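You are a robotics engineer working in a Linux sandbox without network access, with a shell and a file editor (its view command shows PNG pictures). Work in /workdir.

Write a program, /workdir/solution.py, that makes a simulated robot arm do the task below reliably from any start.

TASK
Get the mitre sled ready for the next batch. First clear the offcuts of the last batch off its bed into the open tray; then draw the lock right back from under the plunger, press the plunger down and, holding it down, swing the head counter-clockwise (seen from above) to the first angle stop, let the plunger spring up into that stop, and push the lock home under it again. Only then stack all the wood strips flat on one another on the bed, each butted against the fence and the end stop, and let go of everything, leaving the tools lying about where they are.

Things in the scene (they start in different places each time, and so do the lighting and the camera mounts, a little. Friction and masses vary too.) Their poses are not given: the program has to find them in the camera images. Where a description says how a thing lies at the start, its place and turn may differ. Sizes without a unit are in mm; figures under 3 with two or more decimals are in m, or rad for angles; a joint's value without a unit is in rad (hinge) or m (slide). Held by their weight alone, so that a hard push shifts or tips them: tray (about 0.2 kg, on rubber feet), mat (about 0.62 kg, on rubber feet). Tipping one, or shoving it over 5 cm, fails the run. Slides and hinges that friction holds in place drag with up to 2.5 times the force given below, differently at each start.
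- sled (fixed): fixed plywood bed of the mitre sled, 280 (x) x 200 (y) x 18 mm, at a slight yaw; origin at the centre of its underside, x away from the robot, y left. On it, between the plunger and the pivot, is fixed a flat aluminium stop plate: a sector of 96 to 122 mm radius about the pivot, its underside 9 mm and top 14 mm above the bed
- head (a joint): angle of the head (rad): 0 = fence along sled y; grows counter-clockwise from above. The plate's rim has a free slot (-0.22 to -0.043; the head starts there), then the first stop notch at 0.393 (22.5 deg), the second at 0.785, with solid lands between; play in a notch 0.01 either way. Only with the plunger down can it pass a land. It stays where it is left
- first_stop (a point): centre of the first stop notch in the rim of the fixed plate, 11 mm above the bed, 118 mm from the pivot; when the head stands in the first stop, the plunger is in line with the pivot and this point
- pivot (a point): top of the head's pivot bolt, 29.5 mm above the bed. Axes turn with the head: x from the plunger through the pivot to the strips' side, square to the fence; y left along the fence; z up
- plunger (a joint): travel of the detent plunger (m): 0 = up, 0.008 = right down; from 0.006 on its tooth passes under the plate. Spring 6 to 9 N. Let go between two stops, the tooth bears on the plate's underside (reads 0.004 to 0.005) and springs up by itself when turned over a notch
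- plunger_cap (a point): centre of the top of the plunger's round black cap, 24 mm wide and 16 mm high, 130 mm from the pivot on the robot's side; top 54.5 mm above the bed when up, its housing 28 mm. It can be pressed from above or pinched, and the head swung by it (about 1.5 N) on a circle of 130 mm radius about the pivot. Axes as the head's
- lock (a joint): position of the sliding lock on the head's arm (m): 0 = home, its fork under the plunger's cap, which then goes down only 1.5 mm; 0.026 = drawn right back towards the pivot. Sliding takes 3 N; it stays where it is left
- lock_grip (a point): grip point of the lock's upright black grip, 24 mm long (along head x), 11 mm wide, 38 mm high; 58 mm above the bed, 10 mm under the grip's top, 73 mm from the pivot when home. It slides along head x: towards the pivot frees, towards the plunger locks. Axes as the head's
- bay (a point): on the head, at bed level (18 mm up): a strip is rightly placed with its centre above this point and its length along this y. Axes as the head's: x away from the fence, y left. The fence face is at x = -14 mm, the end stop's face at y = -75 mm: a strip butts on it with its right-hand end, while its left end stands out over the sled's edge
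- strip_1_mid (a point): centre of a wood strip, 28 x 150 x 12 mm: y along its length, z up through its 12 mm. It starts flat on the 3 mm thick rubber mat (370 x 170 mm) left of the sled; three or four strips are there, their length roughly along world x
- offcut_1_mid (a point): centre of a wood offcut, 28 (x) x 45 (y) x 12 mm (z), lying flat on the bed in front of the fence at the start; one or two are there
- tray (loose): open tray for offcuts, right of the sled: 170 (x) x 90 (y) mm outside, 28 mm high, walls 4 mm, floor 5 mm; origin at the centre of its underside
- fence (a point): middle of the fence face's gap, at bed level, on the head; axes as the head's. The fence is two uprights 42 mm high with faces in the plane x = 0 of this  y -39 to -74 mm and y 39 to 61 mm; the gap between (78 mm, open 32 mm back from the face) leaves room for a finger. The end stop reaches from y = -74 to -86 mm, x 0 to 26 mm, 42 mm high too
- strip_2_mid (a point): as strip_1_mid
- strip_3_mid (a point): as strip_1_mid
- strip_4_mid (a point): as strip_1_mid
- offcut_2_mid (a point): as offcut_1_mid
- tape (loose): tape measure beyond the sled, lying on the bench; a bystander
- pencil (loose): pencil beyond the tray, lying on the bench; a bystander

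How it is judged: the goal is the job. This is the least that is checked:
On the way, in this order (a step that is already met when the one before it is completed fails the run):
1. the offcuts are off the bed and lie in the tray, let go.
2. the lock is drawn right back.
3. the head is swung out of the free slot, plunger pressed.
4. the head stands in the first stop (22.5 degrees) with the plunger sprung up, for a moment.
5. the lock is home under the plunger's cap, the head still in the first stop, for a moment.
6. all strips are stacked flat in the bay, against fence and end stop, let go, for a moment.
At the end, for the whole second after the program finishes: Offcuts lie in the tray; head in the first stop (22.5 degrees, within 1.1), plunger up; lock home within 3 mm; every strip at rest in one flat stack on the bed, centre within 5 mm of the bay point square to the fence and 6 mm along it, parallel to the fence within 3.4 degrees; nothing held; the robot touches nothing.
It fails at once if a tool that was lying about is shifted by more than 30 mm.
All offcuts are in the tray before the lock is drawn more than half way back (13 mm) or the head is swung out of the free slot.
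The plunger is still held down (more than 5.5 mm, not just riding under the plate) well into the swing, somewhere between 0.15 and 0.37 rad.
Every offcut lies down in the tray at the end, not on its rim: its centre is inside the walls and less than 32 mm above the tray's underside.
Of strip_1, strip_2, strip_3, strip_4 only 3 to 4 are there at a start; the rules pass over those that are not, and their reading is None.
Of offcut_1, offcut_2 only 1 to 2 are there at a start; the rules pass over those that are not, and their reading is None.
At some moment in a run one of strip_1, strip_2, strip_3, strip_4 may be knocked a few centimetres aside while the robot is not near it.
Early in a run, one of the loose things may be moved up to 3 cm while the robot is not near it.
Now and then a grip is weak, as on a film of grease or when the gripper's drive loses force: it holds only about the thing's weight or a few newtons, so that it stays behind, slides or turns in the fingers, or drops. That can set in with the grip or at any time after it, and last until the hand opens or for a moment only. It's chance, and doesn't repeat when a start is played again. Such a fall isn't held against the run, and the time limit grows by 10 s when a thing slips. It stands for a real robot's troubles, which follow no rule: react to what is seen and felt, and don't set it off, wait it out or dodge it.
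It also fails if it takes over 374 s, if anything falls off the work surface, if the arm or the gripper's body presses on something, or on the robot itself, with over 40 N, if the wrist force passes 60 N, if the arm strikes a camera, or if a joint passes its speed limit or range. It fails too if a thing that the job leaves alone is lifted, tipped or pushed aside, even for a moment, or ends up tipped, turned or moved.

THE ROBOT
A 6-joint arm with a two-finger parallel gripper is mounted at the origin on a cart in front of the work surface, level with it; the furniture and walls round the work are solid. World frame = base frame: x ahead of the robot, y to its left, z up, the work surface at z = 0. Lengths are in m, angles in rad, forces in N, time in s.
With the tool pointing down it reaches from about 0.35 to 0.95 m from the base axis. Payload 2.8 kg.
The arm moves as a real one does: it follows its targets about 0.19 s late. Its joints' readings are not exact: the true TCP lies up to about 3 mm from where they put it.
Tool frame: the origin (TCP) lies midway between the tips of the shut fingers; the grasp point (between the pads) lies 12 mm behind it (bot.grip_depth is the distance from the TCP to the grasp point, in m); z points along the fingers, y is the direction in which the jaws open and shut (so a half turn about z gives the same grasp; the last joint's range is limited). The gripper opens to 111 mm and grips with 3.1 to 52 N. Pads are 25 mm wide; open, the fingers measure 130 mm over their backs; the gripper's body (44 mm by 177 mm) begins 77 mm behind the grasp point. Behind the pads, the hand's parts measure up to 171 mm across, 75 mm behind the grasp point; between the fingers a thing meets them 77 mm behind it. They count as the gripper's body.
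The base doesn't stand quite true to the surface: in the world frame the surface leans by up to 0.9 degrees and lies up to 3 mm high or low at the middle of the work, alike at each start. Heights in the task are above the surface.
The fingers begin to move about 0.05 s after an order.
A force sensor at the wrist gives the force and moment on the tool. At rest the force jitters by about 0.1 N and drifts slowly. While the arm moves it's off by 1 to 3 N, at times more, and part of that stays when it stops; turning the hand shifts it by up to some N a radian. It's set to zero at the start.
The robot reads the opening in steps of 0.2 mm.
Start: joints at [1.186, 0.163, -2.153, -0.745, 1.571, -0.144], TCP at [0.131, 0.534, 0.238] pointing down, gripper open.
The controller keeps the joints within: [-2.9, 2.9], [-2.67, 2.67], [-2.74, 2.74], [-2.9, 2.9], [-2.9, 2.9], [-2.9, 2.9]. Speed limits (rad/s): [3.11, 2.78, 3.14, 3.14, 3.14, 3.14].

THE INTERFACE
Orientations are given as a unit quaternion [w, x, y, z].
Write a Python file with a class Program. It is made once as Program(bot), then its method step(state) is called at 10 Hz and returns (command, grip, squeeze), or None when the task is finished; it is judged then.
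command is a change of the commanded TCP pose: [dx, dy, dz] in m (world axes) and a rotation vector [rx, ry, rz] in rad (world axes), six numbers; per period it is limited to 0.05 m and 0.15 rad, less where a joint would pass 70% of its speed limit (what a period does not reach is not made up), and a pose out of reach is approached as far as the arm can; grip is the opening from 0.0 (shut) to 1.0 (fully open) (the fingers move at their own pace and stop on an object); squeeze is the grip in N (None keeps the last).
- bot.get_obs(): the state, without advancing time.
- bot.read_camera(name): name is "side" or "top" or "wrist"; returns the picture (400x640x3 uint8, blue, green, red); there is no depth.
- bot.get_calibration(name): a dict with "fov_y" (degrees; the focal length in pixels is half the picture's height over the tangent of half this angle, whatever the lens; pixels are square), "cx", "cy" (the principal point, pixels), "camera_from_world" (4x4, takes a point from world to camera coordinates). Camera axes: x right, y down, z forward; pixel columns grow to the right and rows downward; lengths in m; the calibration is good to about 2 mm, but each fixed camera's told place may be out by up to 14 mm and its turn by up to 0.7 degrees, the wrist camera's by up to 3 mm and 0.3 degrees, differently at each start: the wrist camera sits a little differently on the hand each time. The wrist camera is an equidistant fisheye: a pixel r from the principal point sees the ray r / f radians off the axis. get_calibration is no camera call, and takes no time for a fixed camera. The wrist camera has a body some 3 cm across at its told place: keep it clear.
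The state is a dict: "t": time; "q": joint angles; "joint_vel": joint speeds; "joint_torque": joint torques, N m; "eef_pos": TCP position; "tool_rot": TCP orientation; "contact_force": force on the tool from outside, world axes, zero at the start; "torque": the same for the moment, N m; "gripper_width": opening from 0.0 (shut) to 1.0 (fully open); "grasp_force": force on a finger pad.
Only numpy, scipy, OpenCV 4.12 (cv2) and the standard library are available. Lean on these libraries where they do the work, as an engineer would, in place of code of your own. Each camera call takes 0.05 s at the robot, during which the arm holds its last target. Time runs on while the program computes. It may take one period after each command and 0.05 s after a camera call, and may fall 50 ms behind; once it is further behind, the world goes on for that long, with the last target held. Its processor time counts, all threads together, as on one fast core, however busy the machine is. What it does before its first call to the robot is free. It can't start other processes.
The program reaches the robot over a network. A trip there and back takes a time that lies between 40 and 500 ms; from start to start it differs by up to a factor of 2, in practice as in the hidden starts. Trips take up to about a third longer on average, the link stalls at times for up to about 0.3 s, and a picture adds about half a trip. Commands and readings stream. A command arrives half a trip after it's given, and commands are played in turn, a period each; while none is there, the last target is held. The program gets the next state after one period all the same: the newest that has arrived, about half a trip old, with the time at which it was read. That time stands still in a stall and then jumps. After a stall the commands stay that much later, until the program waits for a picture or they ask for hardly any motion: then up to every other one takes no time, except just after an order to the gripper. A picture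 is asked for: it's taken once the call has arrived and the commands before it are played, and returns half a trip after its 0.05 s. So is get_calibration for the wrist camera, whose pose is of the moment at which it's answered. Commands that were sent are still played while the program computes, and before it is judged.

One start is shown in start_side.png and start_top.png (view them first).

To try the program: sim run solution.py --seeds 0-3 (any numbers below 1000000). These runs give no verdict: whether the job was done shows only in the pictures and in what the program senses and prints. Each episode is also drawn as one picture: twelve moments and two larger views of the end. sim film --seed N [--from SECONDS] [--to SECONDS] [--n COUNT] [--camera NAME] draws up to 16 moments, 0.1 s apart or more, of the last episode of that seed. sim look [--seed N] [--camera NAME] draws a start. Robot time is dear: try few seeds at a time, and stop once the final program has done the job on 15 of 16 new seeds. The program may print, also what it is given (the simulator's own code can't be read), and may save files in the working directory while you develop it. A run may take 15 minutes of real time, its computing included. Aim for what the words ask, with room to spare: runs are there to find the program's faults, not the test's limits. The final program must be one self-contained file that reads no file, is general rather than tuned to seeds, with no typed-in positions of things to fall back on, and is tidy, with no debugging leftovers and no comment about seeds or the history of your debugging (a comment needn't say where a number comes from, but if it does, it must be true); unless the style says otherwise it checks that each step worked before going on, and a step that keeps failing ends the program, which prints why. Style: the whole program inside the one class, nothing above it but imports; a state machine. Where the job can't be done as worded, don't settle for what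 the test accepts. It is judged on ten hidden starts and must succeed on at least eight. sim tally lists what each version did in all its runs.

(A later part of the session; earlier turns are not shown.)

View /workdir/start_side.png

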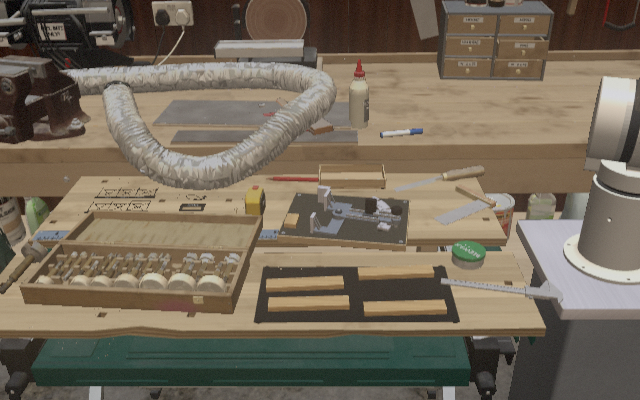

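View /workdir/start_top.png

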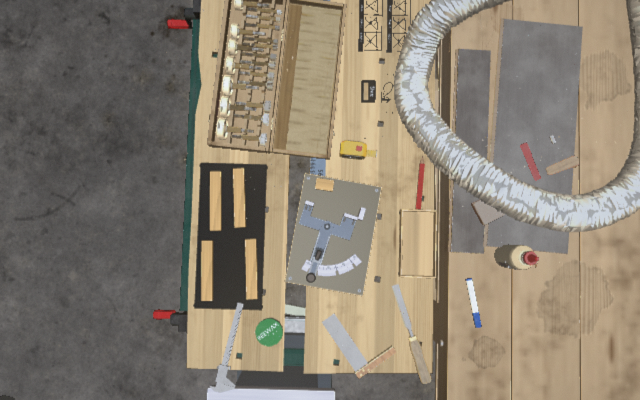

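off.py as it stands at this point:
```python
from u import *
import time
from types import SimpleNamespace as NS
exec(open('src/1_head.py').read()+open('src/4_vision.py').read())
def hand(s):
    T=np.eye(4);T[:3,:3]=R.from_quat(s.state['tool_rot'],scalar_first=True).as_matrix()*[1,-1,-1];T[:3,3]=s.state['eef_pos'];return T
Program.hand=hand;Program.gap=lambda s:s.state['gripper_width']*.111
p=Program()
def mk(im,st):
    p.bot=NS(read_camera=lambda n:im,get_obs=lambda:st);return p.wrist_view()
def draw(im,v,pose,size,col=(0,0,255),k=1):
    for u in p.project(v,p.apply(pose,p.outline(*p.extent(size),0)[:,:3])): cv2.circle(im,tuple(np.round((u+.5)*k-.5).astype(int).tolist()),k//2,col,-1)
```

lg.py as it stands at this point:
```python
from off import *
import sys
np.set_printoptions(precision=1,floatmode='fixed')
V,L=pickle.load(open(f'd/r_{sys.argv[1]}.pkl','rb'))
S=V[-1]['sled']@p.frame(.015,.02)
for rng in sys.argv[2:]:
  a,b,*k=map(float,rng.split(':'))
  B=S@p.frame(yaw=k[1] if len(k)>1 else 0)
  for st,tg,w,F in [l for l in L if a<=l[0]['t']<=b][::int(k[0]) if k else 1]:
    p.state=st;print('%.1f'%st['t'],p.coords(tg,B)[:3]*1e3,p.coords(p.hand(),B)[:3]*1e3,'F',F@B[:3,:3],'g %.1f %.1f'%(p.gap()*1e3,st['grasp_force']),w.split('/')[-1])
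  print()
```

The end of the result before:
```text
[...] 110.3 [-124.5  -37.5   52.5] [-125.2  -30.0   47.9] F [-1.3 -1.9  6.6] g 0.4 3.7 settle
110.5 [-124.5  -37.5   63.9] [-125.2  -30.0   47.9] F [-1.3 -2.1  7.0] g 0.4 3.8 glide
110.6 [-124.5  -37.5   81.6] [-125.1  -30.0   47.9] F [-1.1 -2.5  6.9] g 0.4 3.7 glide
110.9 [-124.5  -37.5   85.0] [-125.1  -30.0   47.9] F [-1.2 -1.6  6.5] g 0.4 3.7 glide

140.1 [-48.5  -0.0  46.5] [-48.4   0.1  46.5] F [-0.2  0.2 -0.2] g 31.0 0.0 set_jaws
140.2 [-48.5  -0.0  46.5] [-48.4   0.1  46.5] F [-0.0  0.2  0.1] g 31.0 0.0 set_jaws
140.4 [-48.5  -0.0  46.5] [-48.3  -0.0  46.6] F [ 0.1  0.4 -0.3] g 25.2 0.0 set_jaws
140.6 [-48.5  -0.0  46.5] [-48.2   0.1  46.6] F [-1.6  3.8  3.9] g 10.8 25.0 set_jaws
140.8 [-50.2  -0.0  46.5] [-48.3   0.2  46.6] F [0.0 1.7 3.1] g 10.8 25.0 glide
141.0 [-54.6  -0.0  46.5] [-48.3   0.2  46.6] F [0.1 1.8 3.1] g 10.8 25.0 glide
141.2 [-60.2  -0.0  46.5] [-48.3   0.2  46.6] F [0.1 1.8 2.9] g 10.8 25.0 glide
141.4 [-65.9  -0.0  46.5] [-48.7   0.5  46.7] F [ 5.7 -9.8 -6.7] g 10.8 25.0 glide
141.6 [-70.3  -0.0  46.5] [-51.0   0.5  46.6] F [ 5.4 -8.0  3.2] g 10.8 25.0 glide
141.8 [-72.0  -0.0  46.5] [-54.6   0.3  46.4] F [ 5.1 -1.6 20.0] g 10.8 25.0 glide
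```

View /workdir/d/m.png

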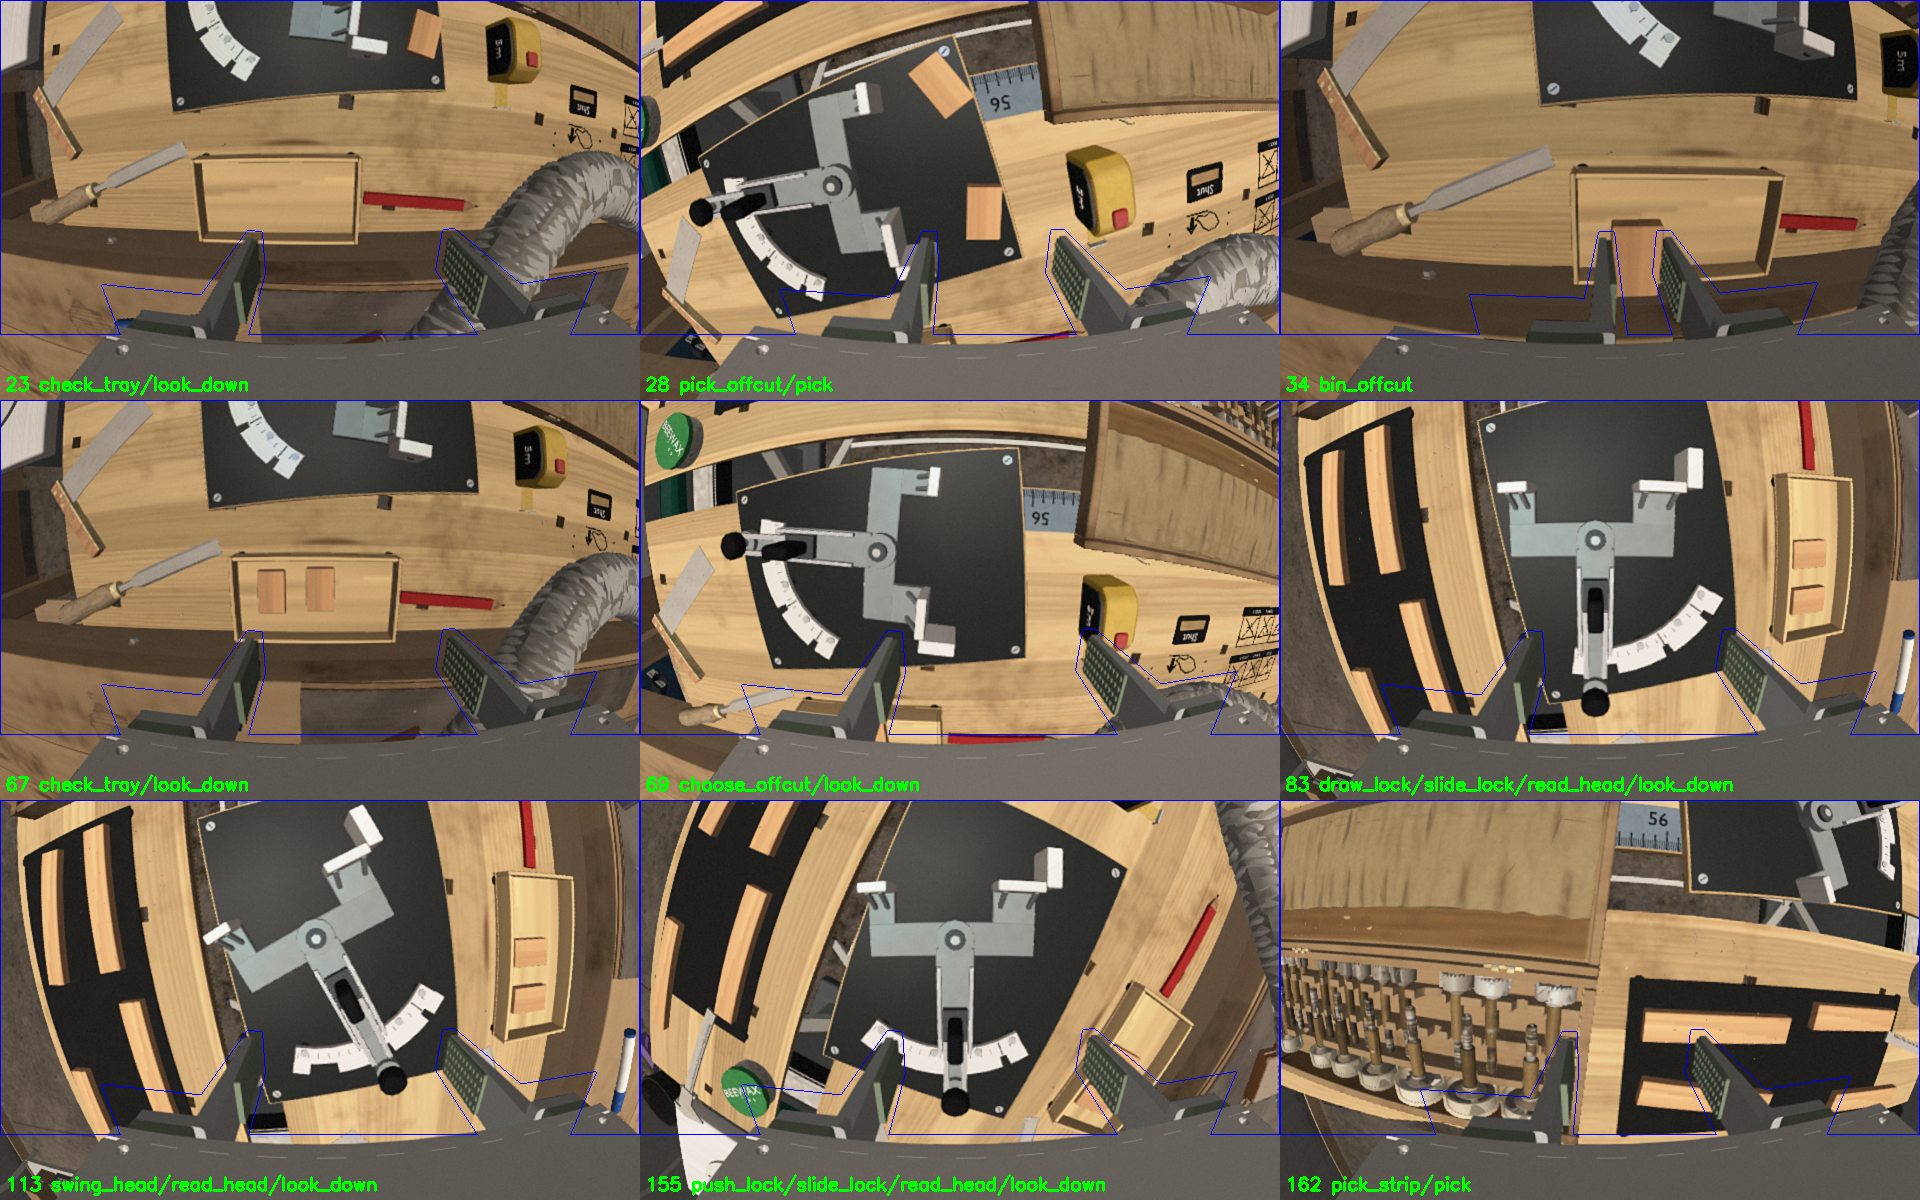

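```bash
cd /workdir; cat > se.py <<'E'
from off import *
import sys
np.set_printoptions(precision=1,floatmode='fixed')
V,L=pickle.load(open(f'd/r_{sys.argv[1]}.pkl','rb'))
for (st,tg,w,F),n in zip(L,L[1:]):
    if w.endswith('settle') and n[2]!=w and st['t']<float(sys.argv[2]):
        p.state=n[0];print('%.1f'%st['t'],(p.coords(p.hand())-p.coords(tg))*1e3,F,w)
E
python3 se.py 45144 165; python3 lg.py 45144 115.5:124:1:.1 128:136:3:.1 146:153:2:.39
```

```text
6.5 [ 0.2  0.5  1.1  0.4 -2.0  0.8] [-0.4 -0.8  0.1] survey_sled/look_down/travel/move/settle
10.2 [ 0.1  0.2  0.6 -0.7 -1.2 -0.7] [ 0.0 -0.2 -0.1] survey_sled/look_down/travel/move/settle
13.9 [ 0.5  0.2  0.7 -0.3 -1.5  0.1] [-0.5  0.1  0.3] survey_sled/look_down/travel/move/settle
17.2 [ 0.5  0.1  1.6 -0.6 -1.3 -1.4] [-0.2  0.1 -0.2] touch_bed/travel/move/settle
21.9 [-0.2  0.9 -0.9  1.3 -0.2  1.3] [0.3 0.4 0.7] check_tray/look_down/travel/move/settle
24.5 [-0.4 -0.4 -0.7 -0.1  0.5  1.2] [-0.2 -0.4  0.2] choose_offcut/look_down/travel/move/settle
26.7 [-1.1  0.6 -1.7  1.3 -0.3  2.9] [-0.2  0.5 -0.2] pick_offcut/pick/travel/move/settle
29.8 [-0.2  0.8  0.2  0.7  1.0  0.5] [-0.4  0.5  0.3] pick_offcut/pick/move/settle
33.6 [ 0.4  0.6 -0.1  0.4 -0.6 -0.0] [-0.2  0.0 -0.4] bin_offcut/travel/move/settle
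36.8 [-0.1 -0.3  0.5 -0.5  1.3  0.3] [-0.4 -0.0  0.3] bin_offcut/move/settle
43.5 [-0.6  0.1 -1.1  0.2 -1.3  1.2] [-0.4 -0.2 -0.1] check_tray/look_down/travel/move/settle
46.2 [-0.4 -0.8  0.0 -0.2  0.9  0.5] [-0.1 -0.4 -0.1] choose_offcut/look_down/travel/move/settle
48.8 [ 0.2 -0.3 -0.1 -0.3 -0.3 -0.4] [-0.1 -0.3 -0.3] pick_offcut/pick/travel/move/settle
51.7 [-0.0 -0.0  0.3 -0.5  0.5 -0.1] [-0.2 -0.3 -0.3] pick_offcut/pick/move/settle
55.9 [ 0.7  0.2  2.0  1.1  2.2 -2.6] [-0.1 -0.1 -0.5] bin_offcut/travel/move/settle
59.2 [-0.2 -0.4  0.3 -0.6  0.4 -0.2] [-0.0 -0.0  0.5] bin_offcut/move/settle
65.8 [-0.3  0.8 -1.6  0.3 -2.5  1.2] [ 0.1 -0.5  0.7] check_tray/look_down/travel/move/settle
68.5 [-0.1 -0.3  0.1 -0.2  0.3  0.2] [ 0.1 -0.4  0.6] choose_offcut/look_down/travel/move/settle
72.2 [ 0.8  1.0 -0.5  2.2 -0.8  1.2] [ 0.5 -0.6  0.5] draw_lock/slide_lock/read_head/look_down/travel/move/settle
74.7 [ 0.3  0.3  0.1  0.3 -1.0 -0.1] [ 0.8 -0.6  0.7] draw_lock/slide_lock/travel/move/settle
81.9 [ 0.4  0.3 -0.1  0.5 -0.6  0.8] [ 0.4 -0.1  0.0] draw_lock/slide_lock/read_head/look_down/travel/move/settle
84.5 [ 0.9 -0.5  0.5  0.2 -1.7 -0.6] [ 0.1 -0.0  0.5] draw_lock/slide_lock/travel/move/settle
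90.5 [ 0.2  0.3 -0.1  0.0 -0.3  0.5] [-0.1 -0.3  0.3] draw_lock/slide_lock/read_head/look_down/travel/move/settle
93.2 [-0.6  0.6 -0.1  0.3  0.4  0.8] [ 0.7 -0.2  0.7] swing_head/travel/move/settle
96.4 [-0.2 -0.9 -0.1 -0.9 -0.2 -3.1] [-20.2   5.0  30.3] swing_head/settle
99.0 [-0.8 -0.2 -1.3 -0.8  2.7  0.2] [-0.4 -0.0  0.2] recover/move/settle
100.6 [ 1.2 -0.8  1.7 -1.3 -3.5 -0.8] [-0.2  0.3 -0.1] swing_head/travel/move/settle
103.7 [-0.3  0.8 -0.2  1.8 -1.4 -0.3] [-15.1   3.9  29.2] swing_head/settle
108.9 [-1.6  7.1 -1.2 10.4  1.5 -0.0] [-8.2 -1.0  8.5] swing_head/settle
110.3 [-2.0  7.2 -4.6 11.6  4.2  4.4] [-0.9 -2.0  6.6] swing_head/move/settle
112.5 [-1.2  0.3 -1.3  1.2  2.9  0.7] [ 0.4 -0.0 -0.8] swing_head/read_head/look_down/travel/move/settle
115.1 [-0.5  1.1 -1.0  2.1  2.1  1.0] [0.1 0.6 0.1] swing_head/travel/move/settle
119.4 [ 0.8 -1.3 -0.1  0.2 -1.8 -6.2] [-14.4  -3.2  26.4] swing_head/settle
121.3 [-0.7  0.6 -0.4 -0.4 -2.7 -4.0] [ 0.6  1.5 13.0] swing_head/settle
122.9 [-0.5  0.5 -0.7  0.2 -0.3  1.2] [ 0.1 -0.4 -0.0] swing_head/move/settle
125.1 [-0.5 -0.5 -0.1 -0.4  1.1 -0.8] [ 0.4 -0.3  0.1] swing_head/read_head/look_down/travel/move/settle
127.9 [-0.1 -0.1  0.2 -0.1 -0.2 -0.5] [ 0.6 -0.1  0.2] swing_head/travel/move/settle
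132.2 [ 0.6 -1.2 -0.1 -0.2 -0.2 -6.3] [-6.2  0.2 21.1] swing_head/settle
133.5 [-0.1 -0.3 -0.2  0.3 -0.5 -6.1] [-1.0  1.8 19.4] swing_head/settle
135.1 [-1.1  0.3 -2.4  0.4  1.6 -2.1] [ 5.1 -1.2  5.5] swing_head/move/settle
137.3 [-0.5 -0.3 -0.2 -0.5  0.5  0.0] [-0.3 -0.2 -0.1] swing_head/read_head/look_down/travel/move/settle
139.7 [-0.2  0.1 -0.2  0.1  0.9  0.2] [ 0.1 -0.5 -0.6] push_lock/slide_lock/travel/move/settle
144.1 [-0.3  0.1 -1.0 -0.1  0.2  1.4] [ 0.5 -0.2 -0.1] recover/move/settle
145.6 [ 0.2  0.0  0.9  0.1 -0.6 -1.2] [-0.1 -0.2 -0.0] push_lock/slide_lock/read_head/look_down/travel/move/settle
148.1 [ 0.4 -0.6  1.3 -0.5 -0.8 -1.9] [-0.2 -0.4  0.4] push_lock/slide_lock/travel/move/settle
154.7 [-0.6 -0.1 -0.7 -0.7  0.5  1.1] [ 0.2  0.8 -0.4] push_lock/slide_lock/read_head/look_down/travel/move/settle
157.9 [-0.1 -0.1  0.2 -0.1 -0.7  0.4] [-0.4 -0.3 -0.1] choose_strip/look_down/travel/move/settle
161.7 [-0.2  1.3 -0.3  1.6  1.3  1.0] [-0.4 -0.6  0.4] pick_strip/pick/travel/move/settle
115.5 [-127.0  -27.8   57.9] [-127.5  -26.7   58.6] F [-0.0 -0.0 -0.0] g 0.4 0.0 glide
115.6 [-127.0  -27.8   56.8] [-127.5  -26.7   58.6] F [ 0.2 -0.0 -0.0] g 0.4 0.0 glide
115.7 [-127.0  -27.8   55.5] [-127.5  -26.7   58.6] F [-0.0  0.1 -0.2] g 0.4 0.0 glide
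115.8 [-127.0  -27.8   54.2] [-127.6  -26.9   58.6] F [ 0.2 -0.4 -0.0] g 0.4 0.0 glide
115.8 [-127.0  -27.8   52.8] [-127.8  -27.1   58.6] F [-0.1 -0.3 -0.1] g 0.4 0.0 glide
116.0 [-127.0  -27.8   51.5] [-128.0  -27.5   58.6] F [ 0.1 -0.1 -0.1] g 0.4 0.0 glide
116.1 [-127.0  -27.8   50.2] [-127.7  -27.8   58.9] F [-0.1 -0.8 -0.1] g 0.4 0.0 glide
116.2 [-127.0  -27.8   49.1] [-127.6  -27.9   58.3] F [-0.3 -0.6 -0.0] g 0.4 0.0 glide
116.2 [-127.0  -27.8   48.3] [-127.6  -27.9   58.3] F [-0.3 -0.6 -0.0] g 0.4 0.0 glide
116.4 [-127.0  -27.8   47.7] [-127.7  -27.8   54.9] F [-0.3 -0.9 -0.3] g 0.4 0.0 glide
116.5 [-127.0  -27.8   47.5] [-127.7  -27.8   53.4] F [-0.4 -0.2 -0.0] g 0.4 0.0 glide
116.6 [-127.0  -27.8   47.3] [-127.7  -27.8   52.1] F [-0.3 -0.1 -0.2] g 0.4 0.0 feel
116.7 [-127.0  -27.8   47.1] [-127.6  -27.9   51.1] F [-0.2 -0.6  0.4] g 0.4 0.0 feel
116.8 [-127.0  -27.8   46.9] [-127.5  -27.9   50.6] F [ 0.1 -0.3 -0.1] g 0.4 0.0 feel
116.9 [-127.0  -27.8   46.7] [-127.4  -27.9   49.4] F [ 0.1 -0.6  0.4] g 0.4 0.0 feel
117.0 [-127.0  -27.8   46.5] [-127.2  -28.1   48.7] F [-3.2  0.8  7.6] g 0.4 3.7 feel
117.1 [-127.0  -27.8   46.3] [-127.1  -28.1   48.1] F [-4.1  1.2  8.1] g 0.4 3.9 feel
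117.2 [-127.0  -27.8   46.1] [-127.1  -28.2   47.7] F [-4.1  0.9  8.0] g 0.4 3.9 feel
117.3 [-127.0  -27.8   45.9] [-127.1  -28.1   47.6] F [-4.5  1.0  7.8] g 0.4 3.9 feel
117.4 [-127.0  -27.8   45.7] [-127.1  -28.1   47.3] F [-4.8  0.8  7.8] g 0.4 4.0 feel
117.5 [-127.0  -27.8   45.5] [-127.1  -28.2   47.1] F [-4.9  0.4  8.0] g 0.4 4.0 feel
117.6 [-127.0  -27.8   45.3] [-127.1  -28.2   47.0] F [-4.9  0.7  8.1] g 0.4 4.1 feel
117.7 [-127.0  -27.8   45.1] [-127.1  -28.2   46.7] F [-5.0  0.9  8.2] g 0.4 4.1 feel
117.8 [-127.0  -27.8   44.9] [-127.1  -28.2   46.6] F [-4.9  0.5  8.5] g 0.4 4.1 feel
117.9 [-127.0  -27.8   44.7] [-127.1  -28.2   46.4] F [-5.1  0.8  8.5] g 0.4 4.2 feel
118.0 [-127.0  -27.8   44.5] [-127.1  -28.2   46.2] F [-5.1  0.9  8.6] g 0.4 4.2 feel
118.1 [-127.0  -27.8   44.3] [-127.1  -28.2   46.0] F [-5.2  0.8  8.3] g 0.4 4.2 feel
118.2 [-127.0  -27.8   44.1] [-127.1  -28.2   45.8] F [-5.0  0.7  8.9] g 0.4 4.3 feel
118.3 [-127.0  -27.8   43.9] [-127.1  -28.2   45.6] F [-5.2  0.8  8.7] g 0.4 4.3 feel
118.4 [-127.0  -27.8   43.7] [-127.1  -28.2   45.4] F [-5.2  1.0  8.8] g 0.4 4.4 feel
118.4 [-127.0  -27.8   43.5] [-127.1  -28.2   45.3] F [-5.5  0.9  8.8] g 0.4 4.4 feel
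118.5 [-127.0  -27.8   43.3] [-127.0  -28.3   45.3] F [-6.1  0.6 10.6] g 0.4 5.3 feel
118.7 [-127.0  -27.8   45.2] [-126.9  -28.4   45.2] F [-8.3  0.4 14.8] g 0.4 7.2 feel
118.8 [-127.0  -27.8   45.2] [-126.8  -28.6   45.2] F [-9.9  0.0 16.4] g 0.4 8.3 settle
118.9 [-127.0  -27.8   45.2] [-126.7  -28.7   45.2] F [-11.5  -0.2  19.5] g 0.4 9.8 settle
119.0 [-127.0  -27.8   45.2] [-126.6  -28.8   45.1] F [-13.0  -0.5  21.6] g 0.4 10.9 settle
119.1 [-127.0  -27.8   45.2] [-126.6  -28.9   45.1] F [-13.8  -0.8  22.9] g 0.4 11.5 settle
119.1 [-127.0  -27.8   45.2] [-126.5  -29.1   45.1] F [-14.1  -0.7  24.1] g 0.4 12.2 settle
119.3 [-127.0  -27.8   45.2] [-126.5  -29.2   45.1] F [-14.9  -1.0  26.1] g 0.4 13.1 settle
119.4 [-127.0  -27.8   45.2] [-126.5  -29.1   45.1] F [-15.0  -1.0  26.3] g 0.4 13.1 settle
119.4 [-127.0  -27.8   45.2] [-126.5  -29.2   45.1] F [-15.0  -0.7  26.3] g 0.4 13.1 settle
119.5 [-127.0  -27.8   45.2] [-126.5  -29.1   45.1] F [-14.9  -0.9  26.1] g 0.4 13.1 swing_head
119.7 [-126.8  -28.9   45.3] [-126.5  -29.1   45.1] F [-14.9  -0.8  26.2] g 0.4 13.1 swing_head
119.8 [-126.5  -29.9   45.3] [-126.5  -29.1   45.1] F [-14.9  -0.9  26.3] g 0.4 13.1 swing_head
119.9 [-126.2  -31.0   45.4] [-126.5  -29.1   45.1] F [-14.9  -1.0  26.3] g 0.4 13.1 swing_head
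120.0 [-126.0  -32.1   45.4] [-126.5  -29.2   45.1] F [-14.8  -0.9  26.4] g 0.4 13.1 swing_head
120.1 [-125.7  -33.2   45.4] [-126.4  -29.1   45.1] F [-15.1  -0.9  26.0] g 0.4 13.1 swing_head
120.2 [-125.4  -34.3   45.5] [-126.5  -29.2   45.1] F [-13.9  -0.6  25.6] g 0.4 12.9 swing_head
120.3 [-125.1  -35.4   45.5] [-126.7  -29.5   45.1] F [-8.4  0.4 23.3] g 0.4 11.7 swing_head
120.4 [-124.8  -36.4   45.5] [-126.8  -29.8   45.1] F [-3.1  1.4 21.3] g 0.4 10.6 swing_head
120.5 [-124.5  -37.5   45.5] [-126.9  -30.1   45.2] F [-0.8  1.5 19.6] g 0.4 10.0 swing_head
120.6 [-124.5  -37.5   45.5] [-126.5  -31.1   45.1] F [-1.1  0.8 20.3] g 0.4 10.2 settle
120.7 [-124.5  -37.5   45.5] [-126.3  -32.2   45.1] F [-0.7  0.7 18.8] g 0.4 9.5 settle
120.8 [-124.5  -37.5   45.5] [-126.2  -32.9   45.1] F [-0.2  0.8 18.1] g 0.4 9.1 settle
120.9 [-124.5  -37.5   45.5] [-125.9  -33.9   45.1] F [-0.2  0.9 16.8] g 0.4 8.5 settle
121.0 [-124.5  -37.5   45.5] [-125.6  -34.9   45.1] F [ 0.4  1.6 15.4] g 0.4 7.7 settle
121.1 [-124.5  -37.5   45.5] [-125.2  -36.2   45.2] F [ 0.3  0.8 13.3] g 0.4 6.8 settle
121.2 [-124.5  -37.5   45.5] [-125.1  -36.6   45.2] F [ 0.5  1.1 13.4] g 0.4 6.7 settle
121.3 [-124.5  -37.5   45.5] [-125.1  -36.7   45.1] F [ 0.7  1.3 13.1] g 0.4 6.6 settle
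121.4 [-124.5  -37.5   45.9] [-125.1  -36.8   45.2] F [ 0.6  1.3 13.1] g 0.4 6.6 glide
121.5 [-124.5  -37.5   46.9] [-125.1  -36.8   45.1] F [ 0.7  1.5 13.0] g 0.4 6.6 glide
121.6 [-124.5  -37.5   48.3] [-125.0  -36.8   45.2] F [ 0.9  1.5 13.1] g 0.4 6.6 glide
121.7 [-124.5  -37.5   49.8] [-125.1  -36.8   45.1] F [ 0.8  1.6 12.9] g 0.4 6.6 glide
121.8 [-124.5  -37.5   51.1] [-125.1  -36.8   45.1] F [ 0.9  1.3 13.2] g 0.4 6.6 glide
121.9 [-124.5  -37.5   52.1] [-125.1  -36.8   45.2] F [ 0.7  1.6 13.4] g 0.4 6.8 glide
122.0 [-124.5  -37.5   52.5] [-125.1  -36.8   45.1] F [ 0.5  1.4 16.5] g 0.4 8.2 glide
122.1 [-124.5  -37.5   52.5] [-125.0  -36.9   45.0] F [ 0.4  0.9 19.2] g 0.4 9.7 settle
122.2 [-124.5  -37.5   52.5] [-125.3  -36.6   45.2] F [ 5.7 -1.1  7.9] g 0.4 4.2 settle
122.3 [-124.5  -37.5   52.5] [-125.4  -36.3   46.1] F [ 5.2 -1.6  8.0] g 0.4 4.0 settle
122.4 [-124.5  -37.5   52.5] [-125.4  -36.3   47.4] F [ 4.7 -2.1  7.3] g 0.4 3.8 settle
122.5 [-124.5  -37.5   52.5] [-125.4  -36.3   48.7] F [ 5.4 -1.8  6.8] g 0.4 3.5 settle
122.6 [-124.5  -37.5   52.5] [-125.9  -35.9   48.8] F [ 2.1 -2.6  3.2] g 0.4 1.6 settle
122.7 [-124.5  -37.5   52.5] [-126.6  -35.3   49.2] F [ 0.3  0.2 -0.6] g 0.4 0.0 settle
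122.8 [-124.5  -37.5   52.5] [-125.6  -36.3   50.7] F [ 0.1 -0.7 -0.9] g 0.4 0.0 settle
122.9 [-124.5  -37.5   52.5] [-125.0  -36.8   51.5] F [-0.0 -0.4 -0.0] g 0.4 0.0 settle
123.0 [-124.5  -37.5   55.9] [-124.9  -36.9   51.8] F [ 0.0 -0.1 -0.3] g 0.4 0.0 glide
123.0 [-124.5  -37.5   63.9] [-124.8  -37.1   51.9] F [ 0.3 -0.2 -0.3] g 0.4 0.0 glide
123.2 [-124.5  -37.5   73.6] [-124.7  -37.2   52.1] F [-0.2 -0.3 -0.4] g 0.4 0.0 glide
123.3 [-124.5  -37.5   81.6] [-124.8  -37.4   52.2] F [ 0.2 -0.1 -0.4] g 0.4 0.0 glide
123.4 [-124.5  -37.5   85.0] [-124.7  -37.4   52.2] F [-0.1  0.1 -0.3] g 0.4 0.0 glide
123.5 [-124.5  -37.5   85.0] [-124.7  -37.4   52.2] F [ 0.1  0.0 -0.3] g 0.4 0.0 glide
123.5 [-120.5  -37.4   85.8] [-125.0  -37.2   52.4] F [-0.1 -0.0 -0.9] g 0.4 0.0 glide
123.7 [-110.2  -37.1   88.0] [-125.6  -36.9   57.4] F [ 0.4 -0.5 -0.1] g 0.4 0.0 glide
123.8 [-96.2 -36.6  90.9] [-125.4  -37.2   62.8] F [ 0.2 -0.7 -1.1] g 0.4 0.0 glide
123.9 [-80.9 -36.2  94.1] [-124.6  -38.1   75.1] F [ 0.7 -0.2 -0.3] g 0.4 0.0 glide
124.0 [-66.9 -35.7  97.0] [-124.1  -38.6   82.2] F [ 1.2 -0.9  0.3] g 1.8 0.0 glide

128.1 [-124.9  -36.2   59.3] [-124.9  -36.3   59.8] F [ 0.0 -0.1 -0.0] g 0.4 0.0 glide
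128.3 [-124.9  -36.2   56.8] [-125.0  -36.3   59.8] F [-0.1 -0.0 -0.0] g 0.4 0.0 glide
128.7 [-124.9  -36.2   52.8] [-125.1  -36.1   59.2] F [0.4 0.7 0.2] g 0.4 0.0 glide
129.0 [-124.9  -36.2   49.1] [-125.1  -36.1   57.0] F [ 0.0 -0.3  0.0] g 0.4 0.0 glide
129.3 [-124.9  -36.2   47.5] [-124.9  -36.3   53.2] F [ 0.7 -0.4  0.3] g 0.4 0.0 glide
129.5 [-124.9  -36.2   46.9] [-124.8  -36.3   50.1] F [ 0.1 -0.2 -0.0] g 0.4 0.0 feel
129.9 [-124.9  -36.2   46.3] [-125.0  -36.3   47.8] F [-2.8  1.6  7.5] g 0.4 3.9 feel
130.2 [-124.9  -36.2   45.7] [-125.0  -36.4   47.2] F [-3.2  1.4  8.2] g 0.4 4.0 feel
130.4 [-124.9  -36.2   45.1] [-125.0  -36.4   46.7] F [-3.5  1.4  8.1] g 0.4 4.1 feel
130.8 [-124.9  -36.2   44.5] [-124.9  -36.5   46.0] F [-3.6  1.2  8.1] g 0.4 4.2 feel
131.1 [-124.9  -36.2   43.9] [-124.9  -36.5   45.5] F [-3.0  1.4  8.3] g 0.4 4.4 feel
131.4 [-124.9  -36.2   45.1] [-124.8  -36.8   45.1] F [-4.3  1.4 12.8] g 0.4 6.4 feel
131.7 [-124.9  -36.2   45.1] [-124.6  -37.2   45.1] F [-5.6  1.5 18.3] g 0.4 9.1 settle
132.0 [-124.9  -36.2   45.1] [-124.5  -37.5   45.1] F [-6.5  1.1 21.1] g 0.4 10.7 settle
132.3 [-124.9  -36.2   45.2] [-124.5  -37.5   45.1] F [-6.5  0.9 21.0] g 0.4 10.7 swing_head
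132.5 [-124.6  -37.2   45.2] [-124.5  -37.5   45.0] F [-6.5  1.2 21.3] g 0.4 10.7 swing_head
132.8 [-124.5  -37.5   45.2] [-124.5  -37.5   45.0] F [-6.4  1.2 21.2] g 0.4 10.7 settle
133.2 [-124.5  -37.5   45.2] [-124.5  -37.5   45.1] F [-6.3  0.7 21.2] g 0.4 10.5 settle
133.5 [-124.5  -37.5   45.2] [-124.6  -37.8   45.1] F [-0.9  1.9 19.4] g 0.4 9.7 settle
133.8 [-124.5  -37.5   47.5] [-124.6  -37.8   45.1] F [-1.2  1.8 19.6] g 0.4 9.6 glide
134.1 [-124.5  -37.5   51.4] [-124.6  -37.8   45.1] F [-1.0  1.6 19.2] g 0.4 9.6 glide
134.3 [-124.5  -37.5   52.5] [-124.7  -37.7   45.1] F [ 1.1 -0.1 18.6] g 0.4 9.4 settle
134.6 [-124.5  -37.5   52.5] [-125.2  -37.1   47.7] F [ 7.0 -0.2  7.2] g 0.4 3.7 settle
135.0 [-124.5  -37.5   52.5] [-125.4  -37.1   50.1] F [ 5.0 -1.7  5.4] g 0.4 3.0 settle
135.3 [-124.5  -37.5   63.9] [-125.5  -37.1   50.1] F [ 4.8 -2.1  5.7] g 0.4 3.1 glide
135.6 [-124.5  -37.5   85.0] [-125.5  -37.0   50.1] F [ 4.8 -2.2  5.7] g 0.4 3.1 glide
135.9 [-109.7  -37.8   88.0] [-127.0  -35.7   53.6] F [ 0.5 -0.2 -0.9] g 0.4 0.0 glide

146.5 [-60.1 -19.6  97.7] [-58.9 -23.6 101.0] F [-0.2  0.1 -0.1] g 111.0 0.0 glide
146.7 [-65.3  -3.8  87.3] [-58.9 -23.6 100.9] F [ 0.0  0.1 -0.2] g 111.0 0.0 glide
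146.8 [-66.5  -0.2  81.0] [-58.9 -23.6 100.9] F [-0.0  0.1 -0.1] g 111.0 0.0 glide
147.1 [-66.5  -0.2  60.1] [-59.0 -23.5 101.0] F [ 0.4 -0.6 -0.4] g 83.6 0.0 glide
147.3 [-66.5  -0.2  46.5] [-65.4 -12.3  93.7] F [-1.2  0.0  0.6] g 57.9 0.0 glide
147.5 [-66.5  -0.2  46.5] [-66.5  -3.0  83.9] F [-1.2 -0.3  0.3] g 33.6 0.0 settle
147.7 [-66.5  -0.2  46.5] [-66.2  -1.5  66.2] F [0.0 0.0 1.0] g 31.0 0.0 settle
147.8 [-66.5  -0.2  46.5] [-66.8  -0.6  55.5] F [ 0.1 -0.7  0.0] g 31.0 0.0 settle
148.1 [-66.5  -0.2  46.5] [-66.6  -0.7  47.5] F [-0.4 -0.2  0.4] g 31.0 0.0 settle
148.3 [-66.5  -0.2  46.5] [-66.4  -1.0  47.8] F [ 0.5  0.4 -0.1] g 31.0 0.0 set_jaws
148.5 [-66.5  -0.2  46.5] [-66.4  -1.0  47.9] F [ 0.0  0.3 -0.2] g 31.0 0.0 set_jaws
148.7 [-66.5  -0.2  46.5] [-65.9  -0.5  47.9] F [ 0.1  0.2 -0.0] g 31.0 0.0 set_jaws
148.9 [-66.5  -0.2  46.5] [-66.6   0.6  46.0] F [-0.2  0.4 -0.1] g 15.7 0.0 set_jaws
149.0 [-67.9  -0.2  46.5] [-66.6   0.4  46.0] F [-0.9 -2.9  0.2] g 10.8 25.0 glide
149.3 [-72.0  -0.2  46.5] [-66.6   0.3  46.1] F [-0.9 -2.6  0.6] g 10.8 25.0 glide
149.5 [-72.4  -0.2  46.5] [-66.6   0.4  46.0] F [-0.9 -2.7  0.4] g 10.8 25.0 feel
149.7 [-72.8  -0.2  46.5] [-66.6   0.4  46.0] F [-0.6 -2.6  0.5] g 10.8 25.0 feel
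149.9 [-73.2  -0.2  46.5] [-67.3   0.9  46.1] F [  5.2 -19.2 -13.2] g 11.1 25.0 feel
150.1 [-73.6  -0.2  46.5] [-68.7   0.8  46.1] F [  5.5 -16.2  -6.3] g 11.1 25.0 feel
150.3 [-74.0  -0.2  46.5] [-69.2   0.8  46.1] F [  5.3 -15.5  -5.0] g 10.8 25.0 feel
150.4 [-74.4  -0.2  46.5] [-69.5   0.8  46.0] F [  5.4 -15.2  -4.0] g 10.8 25.0 feel
150.7 [-74.8  -0.2  46.5] [-69.9   0.7  46.1] F [  5.4 -14.3  -1.9] g 10.8 25.0 feel
150.9 [-75.2  -0.2  46.5] [-70.1   0.7  46.0] F [  5.1 -13.7  -0.7] g 10.8 25.0 feel
151.1 [-75.6  -0.2  46.5] [-70.6   0.7  46.0] F [  5.3 -13.0   0.8] g 10.8 25.0 feel
151.3 [-76.0  -0.2  46.5] [-70.9   0.7  46.0] F [  5.5 -12.4   1.8] g 10.8 25.0 feel
151.5 [-76.4  -0.2  46.5] [-71.2   0.7  46.0] F [  5.4 -12.0   3.2] g 10.8 25.0 feel
151.7 [-76.8  -0.2  46.5] [-71.5   0.7  45.9] F [  5.3 -10.9   4.6] g 10.8 25.0 feel
151.9 [-77.0  -0.2  46.5] [-71.9   0.7  45.9] F [  5.2 -10.5   6.3] g 10.8 25.0 set_jaws
152.0 [-77.0  -0.2  46.5] [-72.1   0.6  45.9] F [  5.4 -10.1   7.2] g 10.8 25.0 set_jaws
152.3 [-77.0  -0.2  46.5] [-72.5   0.6  45.9] F [ 5.1 -9.3  8.8] g 10.8 25.0 set_jaws
152.5 [-77.0  -0.2  46.5] [-74.4   2.8  44.4] F [ 0.1  0.8 -0.5] g 23.2 0.0 set_jaws
152.7 [-77.0  -0.2  46.5] [-76.3   1.2  44.4] F [-0.4  0.1 -0.4] g 31.0 0.0 set_jaws
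152.9 [-77.0  -0.2  60.1] [-76.6   0.2  46.0] F [0.2 0.2 0.1] g 31.0 0.0 glide
```

```bash
cd /workdir; cat > t2.py <<'E'
from off import *
V,L=pickle.load(open(f'd/r_45144.pkl','rb'))
np.set_printoptions(precision=1,floatmode='fixed',linewidth=200)
for st,tg,w,F in [l for l in L if 101<l[0]['t']<112.6][::2]:
    p.state=st;print('%.2f'%st['t'],p.coords(tg)[:4]*1e3,p.coords(p.hand())[:4]*1e3,st['q'][:3]*1e3,st['joint_torque'],F,w[-6:])
E
python3 t2.py
```

```text
101.01 [ 425.8 -121.9   75.2 -118.5] [ 426.3 -121.6   78.8 -118.2] [ -452.1   504.1 -2587.8] [14.4 -1.9 -5.0 -8.5  1.0 -0.2] [ 0.0  0.0 -0.1] /glide
101.22 [ 425.8 -121.9   72.3 -118.5] [ 426.1 -121.4   78.7 -118.3] [ -452.1   504.4 -2588.3] [15.0  5.4 -5.3 -8.5  0.9 -0.5] [ 0.3 -0.4  0.1] /glide
101.43 [ 425.7 -121.9   69.4 -118.5] [ 425.0 -120.9   76.8 -117.4] [ -452.1   509.6 -2589.6] [15.9 -0.0 -5.1 -8.6  0.8 -0.7] [0.1 0.1 0.1] /glide
101.66 [ 425.7 -121.9   67.2 -118.5] [ 425.0 -121.0   75.1 -117.5] [ -452.1   517.7 -2590.0] [16.6  2.9 -5.3 -8.6  0.6 -0.8] [ 0.9 -0.3  0.1] /glide
101.88 [ 425.7 -121.9   66.3 -118.5] [ 424.9 -120.9   72.1 -116.7] [ -452.0   530.9 -2590.5] [17.1  0.8 -5.5 -8.6  0.5 -0.7] [ 0.5 -0.2  0.2] /glide
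102.01 [ 425.7 -121.9   65.9 -118.5] [ 424.9 -120.9   70.1 -116.7] [ -452.1   539.9 -2590.7] [17.3 -0.2 -5.6 -8.6  0.4 -0.7] [0.6 0.4 0.1] d/feel
102.22 [ 425.7 -121.9   65.5 -118.5] [ 425.0 -121.0   67.6 -116.7] [ -452.1   552.4 -2590.9] [17.4  0.5 -6.1 -8.2  0.4 -0.7] [-5.5  2.4  8.0] d/feel
102.47 [ 425.7 -121.9   65.1 -118.5] [ 425.0 -120.9   65.5 -116.7] [ -452.0   561.8 -2590.9] [17.3 -1.4 -6.5 -8.0  0.4 -0.7] [-5.4  2.5  8.2] d/feel
102.66 [ 425.7 -121.9   64.7 -118.5] [ 425.1 -121.0   65.0 -116.7] [ -452.1   564.2 -2590.9] [17.3  0.7 -6.6 -8.2  0.4 -0.7] [-6.3  2.6  8.4] d/feel
102.87 [ 425.7 -121.9   64.8 -118.5] [ 425.0 -121.0   64.8 -116.8] [ -452.1   565.9 -2591.6] [17.3  2.1 -5.0 -7.3  0.4 -0.7] [-6.0  2.5 12.1] d/feel
103.04 [ 425.7 -121.9   64.8 -118.5] [ 425.2 -121.0   64.8 -116.7] [ -452.1   567.1 -2591.8] [17.2  4.0 -4.5 -6.7  0.4 -0.7] [-9.2  3.4 18.0] settle
103.23 [ 425.7 -121.9   64.8 -118.5] [ 425.3 -121.1   64.7 -116.7] [ -452.0   568.5 -2592.2] [17.2  5.8 -3.9 -6.1  0.4 -0.7] [-12.7   3.8  24.6] settle
103.42 [ 425.7 -121.9   64.8 -118.5] [ 425.4 -121.1   64.6 -116.7] [ -452.1   569.5 -2592.3] [17.2  4.9 -3.5 -5.5  0.4 -0.7] [-15.2   4.0  29.4] settle
103.67 [ 425.7 -121.9   64.8 -118.5] [ 425.4 -121.1   64.7 -116.6] [ -452.0   569.4 -2592.3] [17.2  2.7 -3.6 -5.1  0.4 -0.7] [-15.1   3.9  29.2] settle
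103.83 [ 425.5 -123.7   64.9 -104.7] [ 425.4 -121.2   64.6 -116.7] [ -452.1   569.5 -2592.3] [17.2  2.6 -3.6 -5.1  0.4 -0.7] [-15.1   4.1  29.6] g_head
104.05 [ 425.2 -127.3   65.1  -77.3] [ 425.3 -121.1   64.6 -116.7] [ -452.1   569.5 -2592.4] [17.2  2.6 -3.6 -5.1  0.4 -0.7] [-15.0   3.9  29.6] g_head
104.20 [ 424.9 -130.8   65.2  -49.8] [ 425.3 -121.1   64.6 -116.8] [ -452.1   569.5 -2592.4] [17.2  2.6 -3.6 -5.1  0.4 -0.7] [-15.2   4.1  29.4] g_head
104.46 [ 424.8 -134.4   65.3  -22.4] [ 425.4 -121.2   64.6 -109.0] [ -452.1   569.5 -2592.3] [ 6.1  0.3 -2.1 -4.4  0.3 -0.8] [-14.9   3.1  29.2] g_head
104.65 [ 424.8 -138.0   65.4    5.1] [ 425.4 -121.2   64.7  -81.5] [ -452.1   569.5 -2592.2] [-15.7  -2.4   1.7  -2.8   0.3  -0.9] [-9.6  1.5 25.3] g_head
104.88 [ 424.8 -141.5   65.5   32.6] [ 424.9 -123.5   64.7  -48.5] [ -457.5   569.5 -2592.1] [-16.0  -5.6   7.4  -0.4   0.2  -0.9] [ 0.1  1.3 19.0] g_head
105.03 [ 425.0 -145.1   65.5   60.0] [ 424.5 -125.8   64.8  -27.7] [ -462.8   569.5 -2591.6] [-16.7  -7.6   9.2   1.4   0.2  -0.8] [ 4.6  0.7 12.8] g_head
105.26 [ 425.3 -148.7   65.5   87.5] [ 424.2 -129.8   64.8    4.6] [ -471.2   569.6 -2589.1] [-16.5 -10.3  11.0   2.3   0.1  -0.8] [3.8 1.2 9.6] g_head
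105.45 [ 425.6 -152.2   65.5  115.0] [ 424.2 -133.1   64.8   30.8] [ -478.0   569.5 -2586.3] [-16.3 -11.6  11.6   2.5   0.1  -0.8] [ 1.2  1.5 11.7] g_head
105.63 [ 426.1 -155.8   65.5  142.4] [ 424.2 -136.3   64.7   55.9] [ -484.5   569.6 -2583.2] [-16.0 -11.8  12.2   2.6   0.0  -0.8] [-0.6  2.0 14.9] g_head
105.84 [ 426.6 -159.3   65.5  169.9] [ 424.3 -140.0   64.7   84.3] [ -491.7   569.6 -2579.6] [-15.7 -10.9  12.9   2.5  -0.0  -0.8] [-1.7  1.7 16.6] g_head
106.06 [ 427.3 -162.8   65.5  197.4] [ 424.5 -143.8   64.6  114.1] [ -498.9   569.6 -2575.4] [-15.3  -9.8  13.7   2.5  -0.1  -0.8] [-5.0  1.8 17.2] g_head
106.22 [ 428.0 -166.3   65.6  224.8] [ 424.8 -146.7   64.6  136.9] [ -504.4   569.5 -2571.9] [-15.0  -9.2  14.2   2.4  -0.1  -0.8] [-6.4  1.5 18.2] g_head
106.42 [ 428.9 -169.8   65.6  252.3] [ 425.2 -150.2   64.6  164.1] [ -510.9   569.6 -2567.4] [-14.7  -8.6  14.9   2.3  -0.1  -0.8] [-7.9  1.0 18.6] g_head
106.65 [ 429.8 -173.2   65.6  279.7] [ 425.7 -154.2   64.5  194.9] [ -517.9   569.6 -2561.9] [-14.2  -8.0  15.6   2.2  -0.2  -0.8] [-9.3  0.7 19.5] g_head
106.86 [ 430.9 -176.6   65.7  307.2] [ 426.3 -157.9   64.5  223.5] [ -524.1   569.6 -2556.4] [-13.9  -7.2  16.1   2.0  -0.1  -0.8] [-10.5   0.5  20.0] g_head
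107.04 [ 432.0 -180.0   65.7  334.7] [ 426.9 -161.1   64.5  248.5] [ -529.4   569.6 -2551.3] [-13.7  -6.4  16.5   1.7   0.1  -0.8] [-11.2   0.3  19.5] g_head
107.27 [ 433.2 -183.4   65.8  362.1] [ 427.7 -165.0   64.5  279.5] [ -535.6   569.5 -2544.8] [-13.4  -5.1  17.0   1.4   0.2  -0.8] [-11.3  -0.2  17.7] g_head
107.46 [ 434.5 -186.7   65.8  389.6] [ 428.5 -168.3   64.5  305.7] [ -540.7   569.6 -2539.0] [-13.2  -3.7  17.5   1.1   0.4  -0.8] [-11.4  -1.3  16.2] g_head
107.62 [ 435.9 -190.0   65.8  417.1] [ 429.3 -171.0   64.5  328.5] [ -544.9   569.6 -2533.7] [-13.0  -2.2  18.0   0.7   0.3  -0.7] [-12.1  -1.2  15.0] g_head
107.86 [ 437.4 -193.2   65.7  444.5] [ 430.9 -174.7   64.6  360.9] [ -550.3   569.6 -2525.6] [-14.5   0.6  17.4   0.2   0.3  -0.7] [-6.6  0.5  7.7] g_head
108.05 [ 439.0 -196.4   65.7  472.0] [ 432.3 -178.0   64.9  387.4] [ -554.6   569.6 -2518.7] [-14.2   3.5  17.6   0.2   0.2  -0.7] [-6.9  0.5  8.1] g_head
108.24 [ 439.0 -196.4   65.7  472.0] [ 433.7 -181.1   64.9  413.6] [ -558.8   570.3 -2511.7] [-13.9  -0.3  17.7   0.3   0.2  -0.7] [-8.0  0.4  9.1] settle
108.47 [ 439.0 -196.4   65.7  472.0] [ 435.2 -184.7   64.6  444.5] [ -563.6   571.9 -2503.2] [-13.8  -0.4  17.7   0.2   0.2  -0.7] [-7.8  0.1  8.2] settle
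108.66 [ 439.0 -196.4   65.7  472.0] [ 436.7 -187.8   64.5  470.4] [ -567.4   573.0 -2495.9] [-13.0  -0.8  17.5   0.2   0.1  -0.6] [-8.0 -1.0  8.2] settle
108.87 [ 439.0 -196.4   65.7  472.0] [ 437.3 -189.2   64.5  481.7] [ -569.3   573.5 -2492.5] [-12.9  -0.9  17.8   0.2   0.1  -0.7] [-8.2 -1.0  8.5] settle
109.02 [ 439.0 -196.4   67.2  472.0] [ 437.4 -189.3   64.5  483.2] [ -569.4   573.5 -2492.1] [-13.0  -0.8  17.9   0.1   0.1  -0.7] [-8.4 -1.0  8.4] /glide
109.26 [ 439.0 -196.4   70.1  472.0] [ 437.4 -189.4   64.4  483.6] [ -569.4   573.6 -2492.0] [-13.1  -0.7  17.9   0.1   0.1  -0.7] [-8.7 -1.2  8.4] /glide
109.44 [ 439.0 -196.4   71.7  472.0] [ 437.4 -189.4   64.5  483.6] [ -569.4   573.5 -2492.0] [-13.0  -1.4  17.9   0.2   0.1  -0.7] [-8.5 -1.1  8.5] /glide
109.61 [ 439.0 -196.4   71.7  472.0] [ 437.4 -189.4   64.4  483.6] [ -569.4   573.5 -2491.7] [-13.0 -17.9  16.8   1.0   0.1  -0.7] [-7.7 -1.3 11.9] settle
109.83 [ 439.0 -196.4   71.7  472.0] [ 437.3 -189.4   64.4  483.6] [ -569.4   571.3 -2490.1] [-12.8 -48.0  13.6   2.4   0.3  -0.6] [-3.8 -4.4 11.8] settle
110.02 [ 439.0 -196.4   71.7  472.0] [ 437.0 -189.2   66.1  483.6] [ -569.4   563.1 -2489.8] [-12.7 -42.5  14.0   1.4   0.3  -0.6] [-1.1 -2.3  7.2] settle
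110.27 [ 439.0 -196.4   71.7  472.0] [ 437.0 -189.1   67.0  483.7] [ -569.4   559.3 -2489.9] [-12.6 -44.4  14.2   1.4   0.3  -0.6] [-0.9 -2.0  6.6] settle
110.47 [ 439.2 -196.3   83.1  472.0] [ 437.0 -189.1   67.0  483.7] [ -569.4   559.2 -2489.9] [-12.6 -44.8  14.2   1.5   0.3  -0.6] [-0.8 -2.2  7.0] /glide
110.63 [ 439.3 -196.2  100.8  472.0] [ 437.0 -189.1   67.0  483.6] [ -569.4   559.2 -2489.8] [-12.6 -44.9  14.2   1.5   0.3  -0.6] [-0.5 -2.6  6.9] /glide
110.86 [ 439.3 -196.1  104.2  472.0] [ 437.0 -189.1   67.1  483.6] [ -569.4   559.1 -2489.8] [-12.6 -51.7  14.3   2.4   0.3  -0.6] [-0.9 -1.8  6.5] /glide
111.07 [ 450.2 -187.6  107.0  354.9] [ 435.0 -187.9   70.2  483.7] [ -569.5   538.3 -2489.3] [-18.5 -89.4  19.9   0.1   0.2  -0.5] [-1.4  2.1 -1.9] /glide
111.24 [ 472.5 -170.0  112.8  113.9] [ 437.6 -191.2   87.9  480.6] [ -572.5   478.4 -2482.4] [-14.1 -40.7  17.6   0.3   0.2  -0.4] [-1.2  0.2  0.1] /glide
111.43 [ 490.9 -155.4  117.6  -85.8] [ 438.9 -193.2  101.2  478.5] [ -574.5   433.1 -2476.7] [-14.5 -22.8  18.6  -0.1   0.0   0.1] [-0.9  0.6  0.5] /glide
111.66 [ 494.0 -153.0  118.4 -118.5] [ 441.8 -193.4  102.6  404.6] [ -571.7   426.8 -2464.2] [ 26.9 -51.2  21.8   0.2   0.1   1.3] [-1.4 -0.0  0.4] /glide
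111.83 [ 494.0 -153.0  118.4 -118.5] [ 455.1 -183.9  106.1  251.7] [ -540.2   422.4 -2437.1] [ 20.8 -47.3  21.9   0.3   0.5   1.2] [-0.2  1.5 -1.3] settle
112.03 [ 494.0 -153.0  118.4 -118.5] [ 476.2 -167.9  111.8   33.7] [ -490.8   418.4 -2394.4] [ 14.2 -46.1  20.6   0.0   0.8   0.8] [-0.4  0.2 -1.1] settle
112.22 [ 494.0 -153.0  118.4 -118.5] [ 488.2 -158.2  114.9  -89.3] [ -462.6   417.8 -2368.6] [ 10.7 -47.9  19.6  -0.3   0.9   0.5] [-0.0  0.1  1.0] settle
112.46 [ 494.0 -153.0  118.4 -118.5] [ 491.5 -154.3  116.0 -117.6] [ -453.5   416.8 -2362.6] [ 14.6 -49.0  21.1  -0.3   0.9   0.7] [ 0.2 -0.7 -0.5] settle
```

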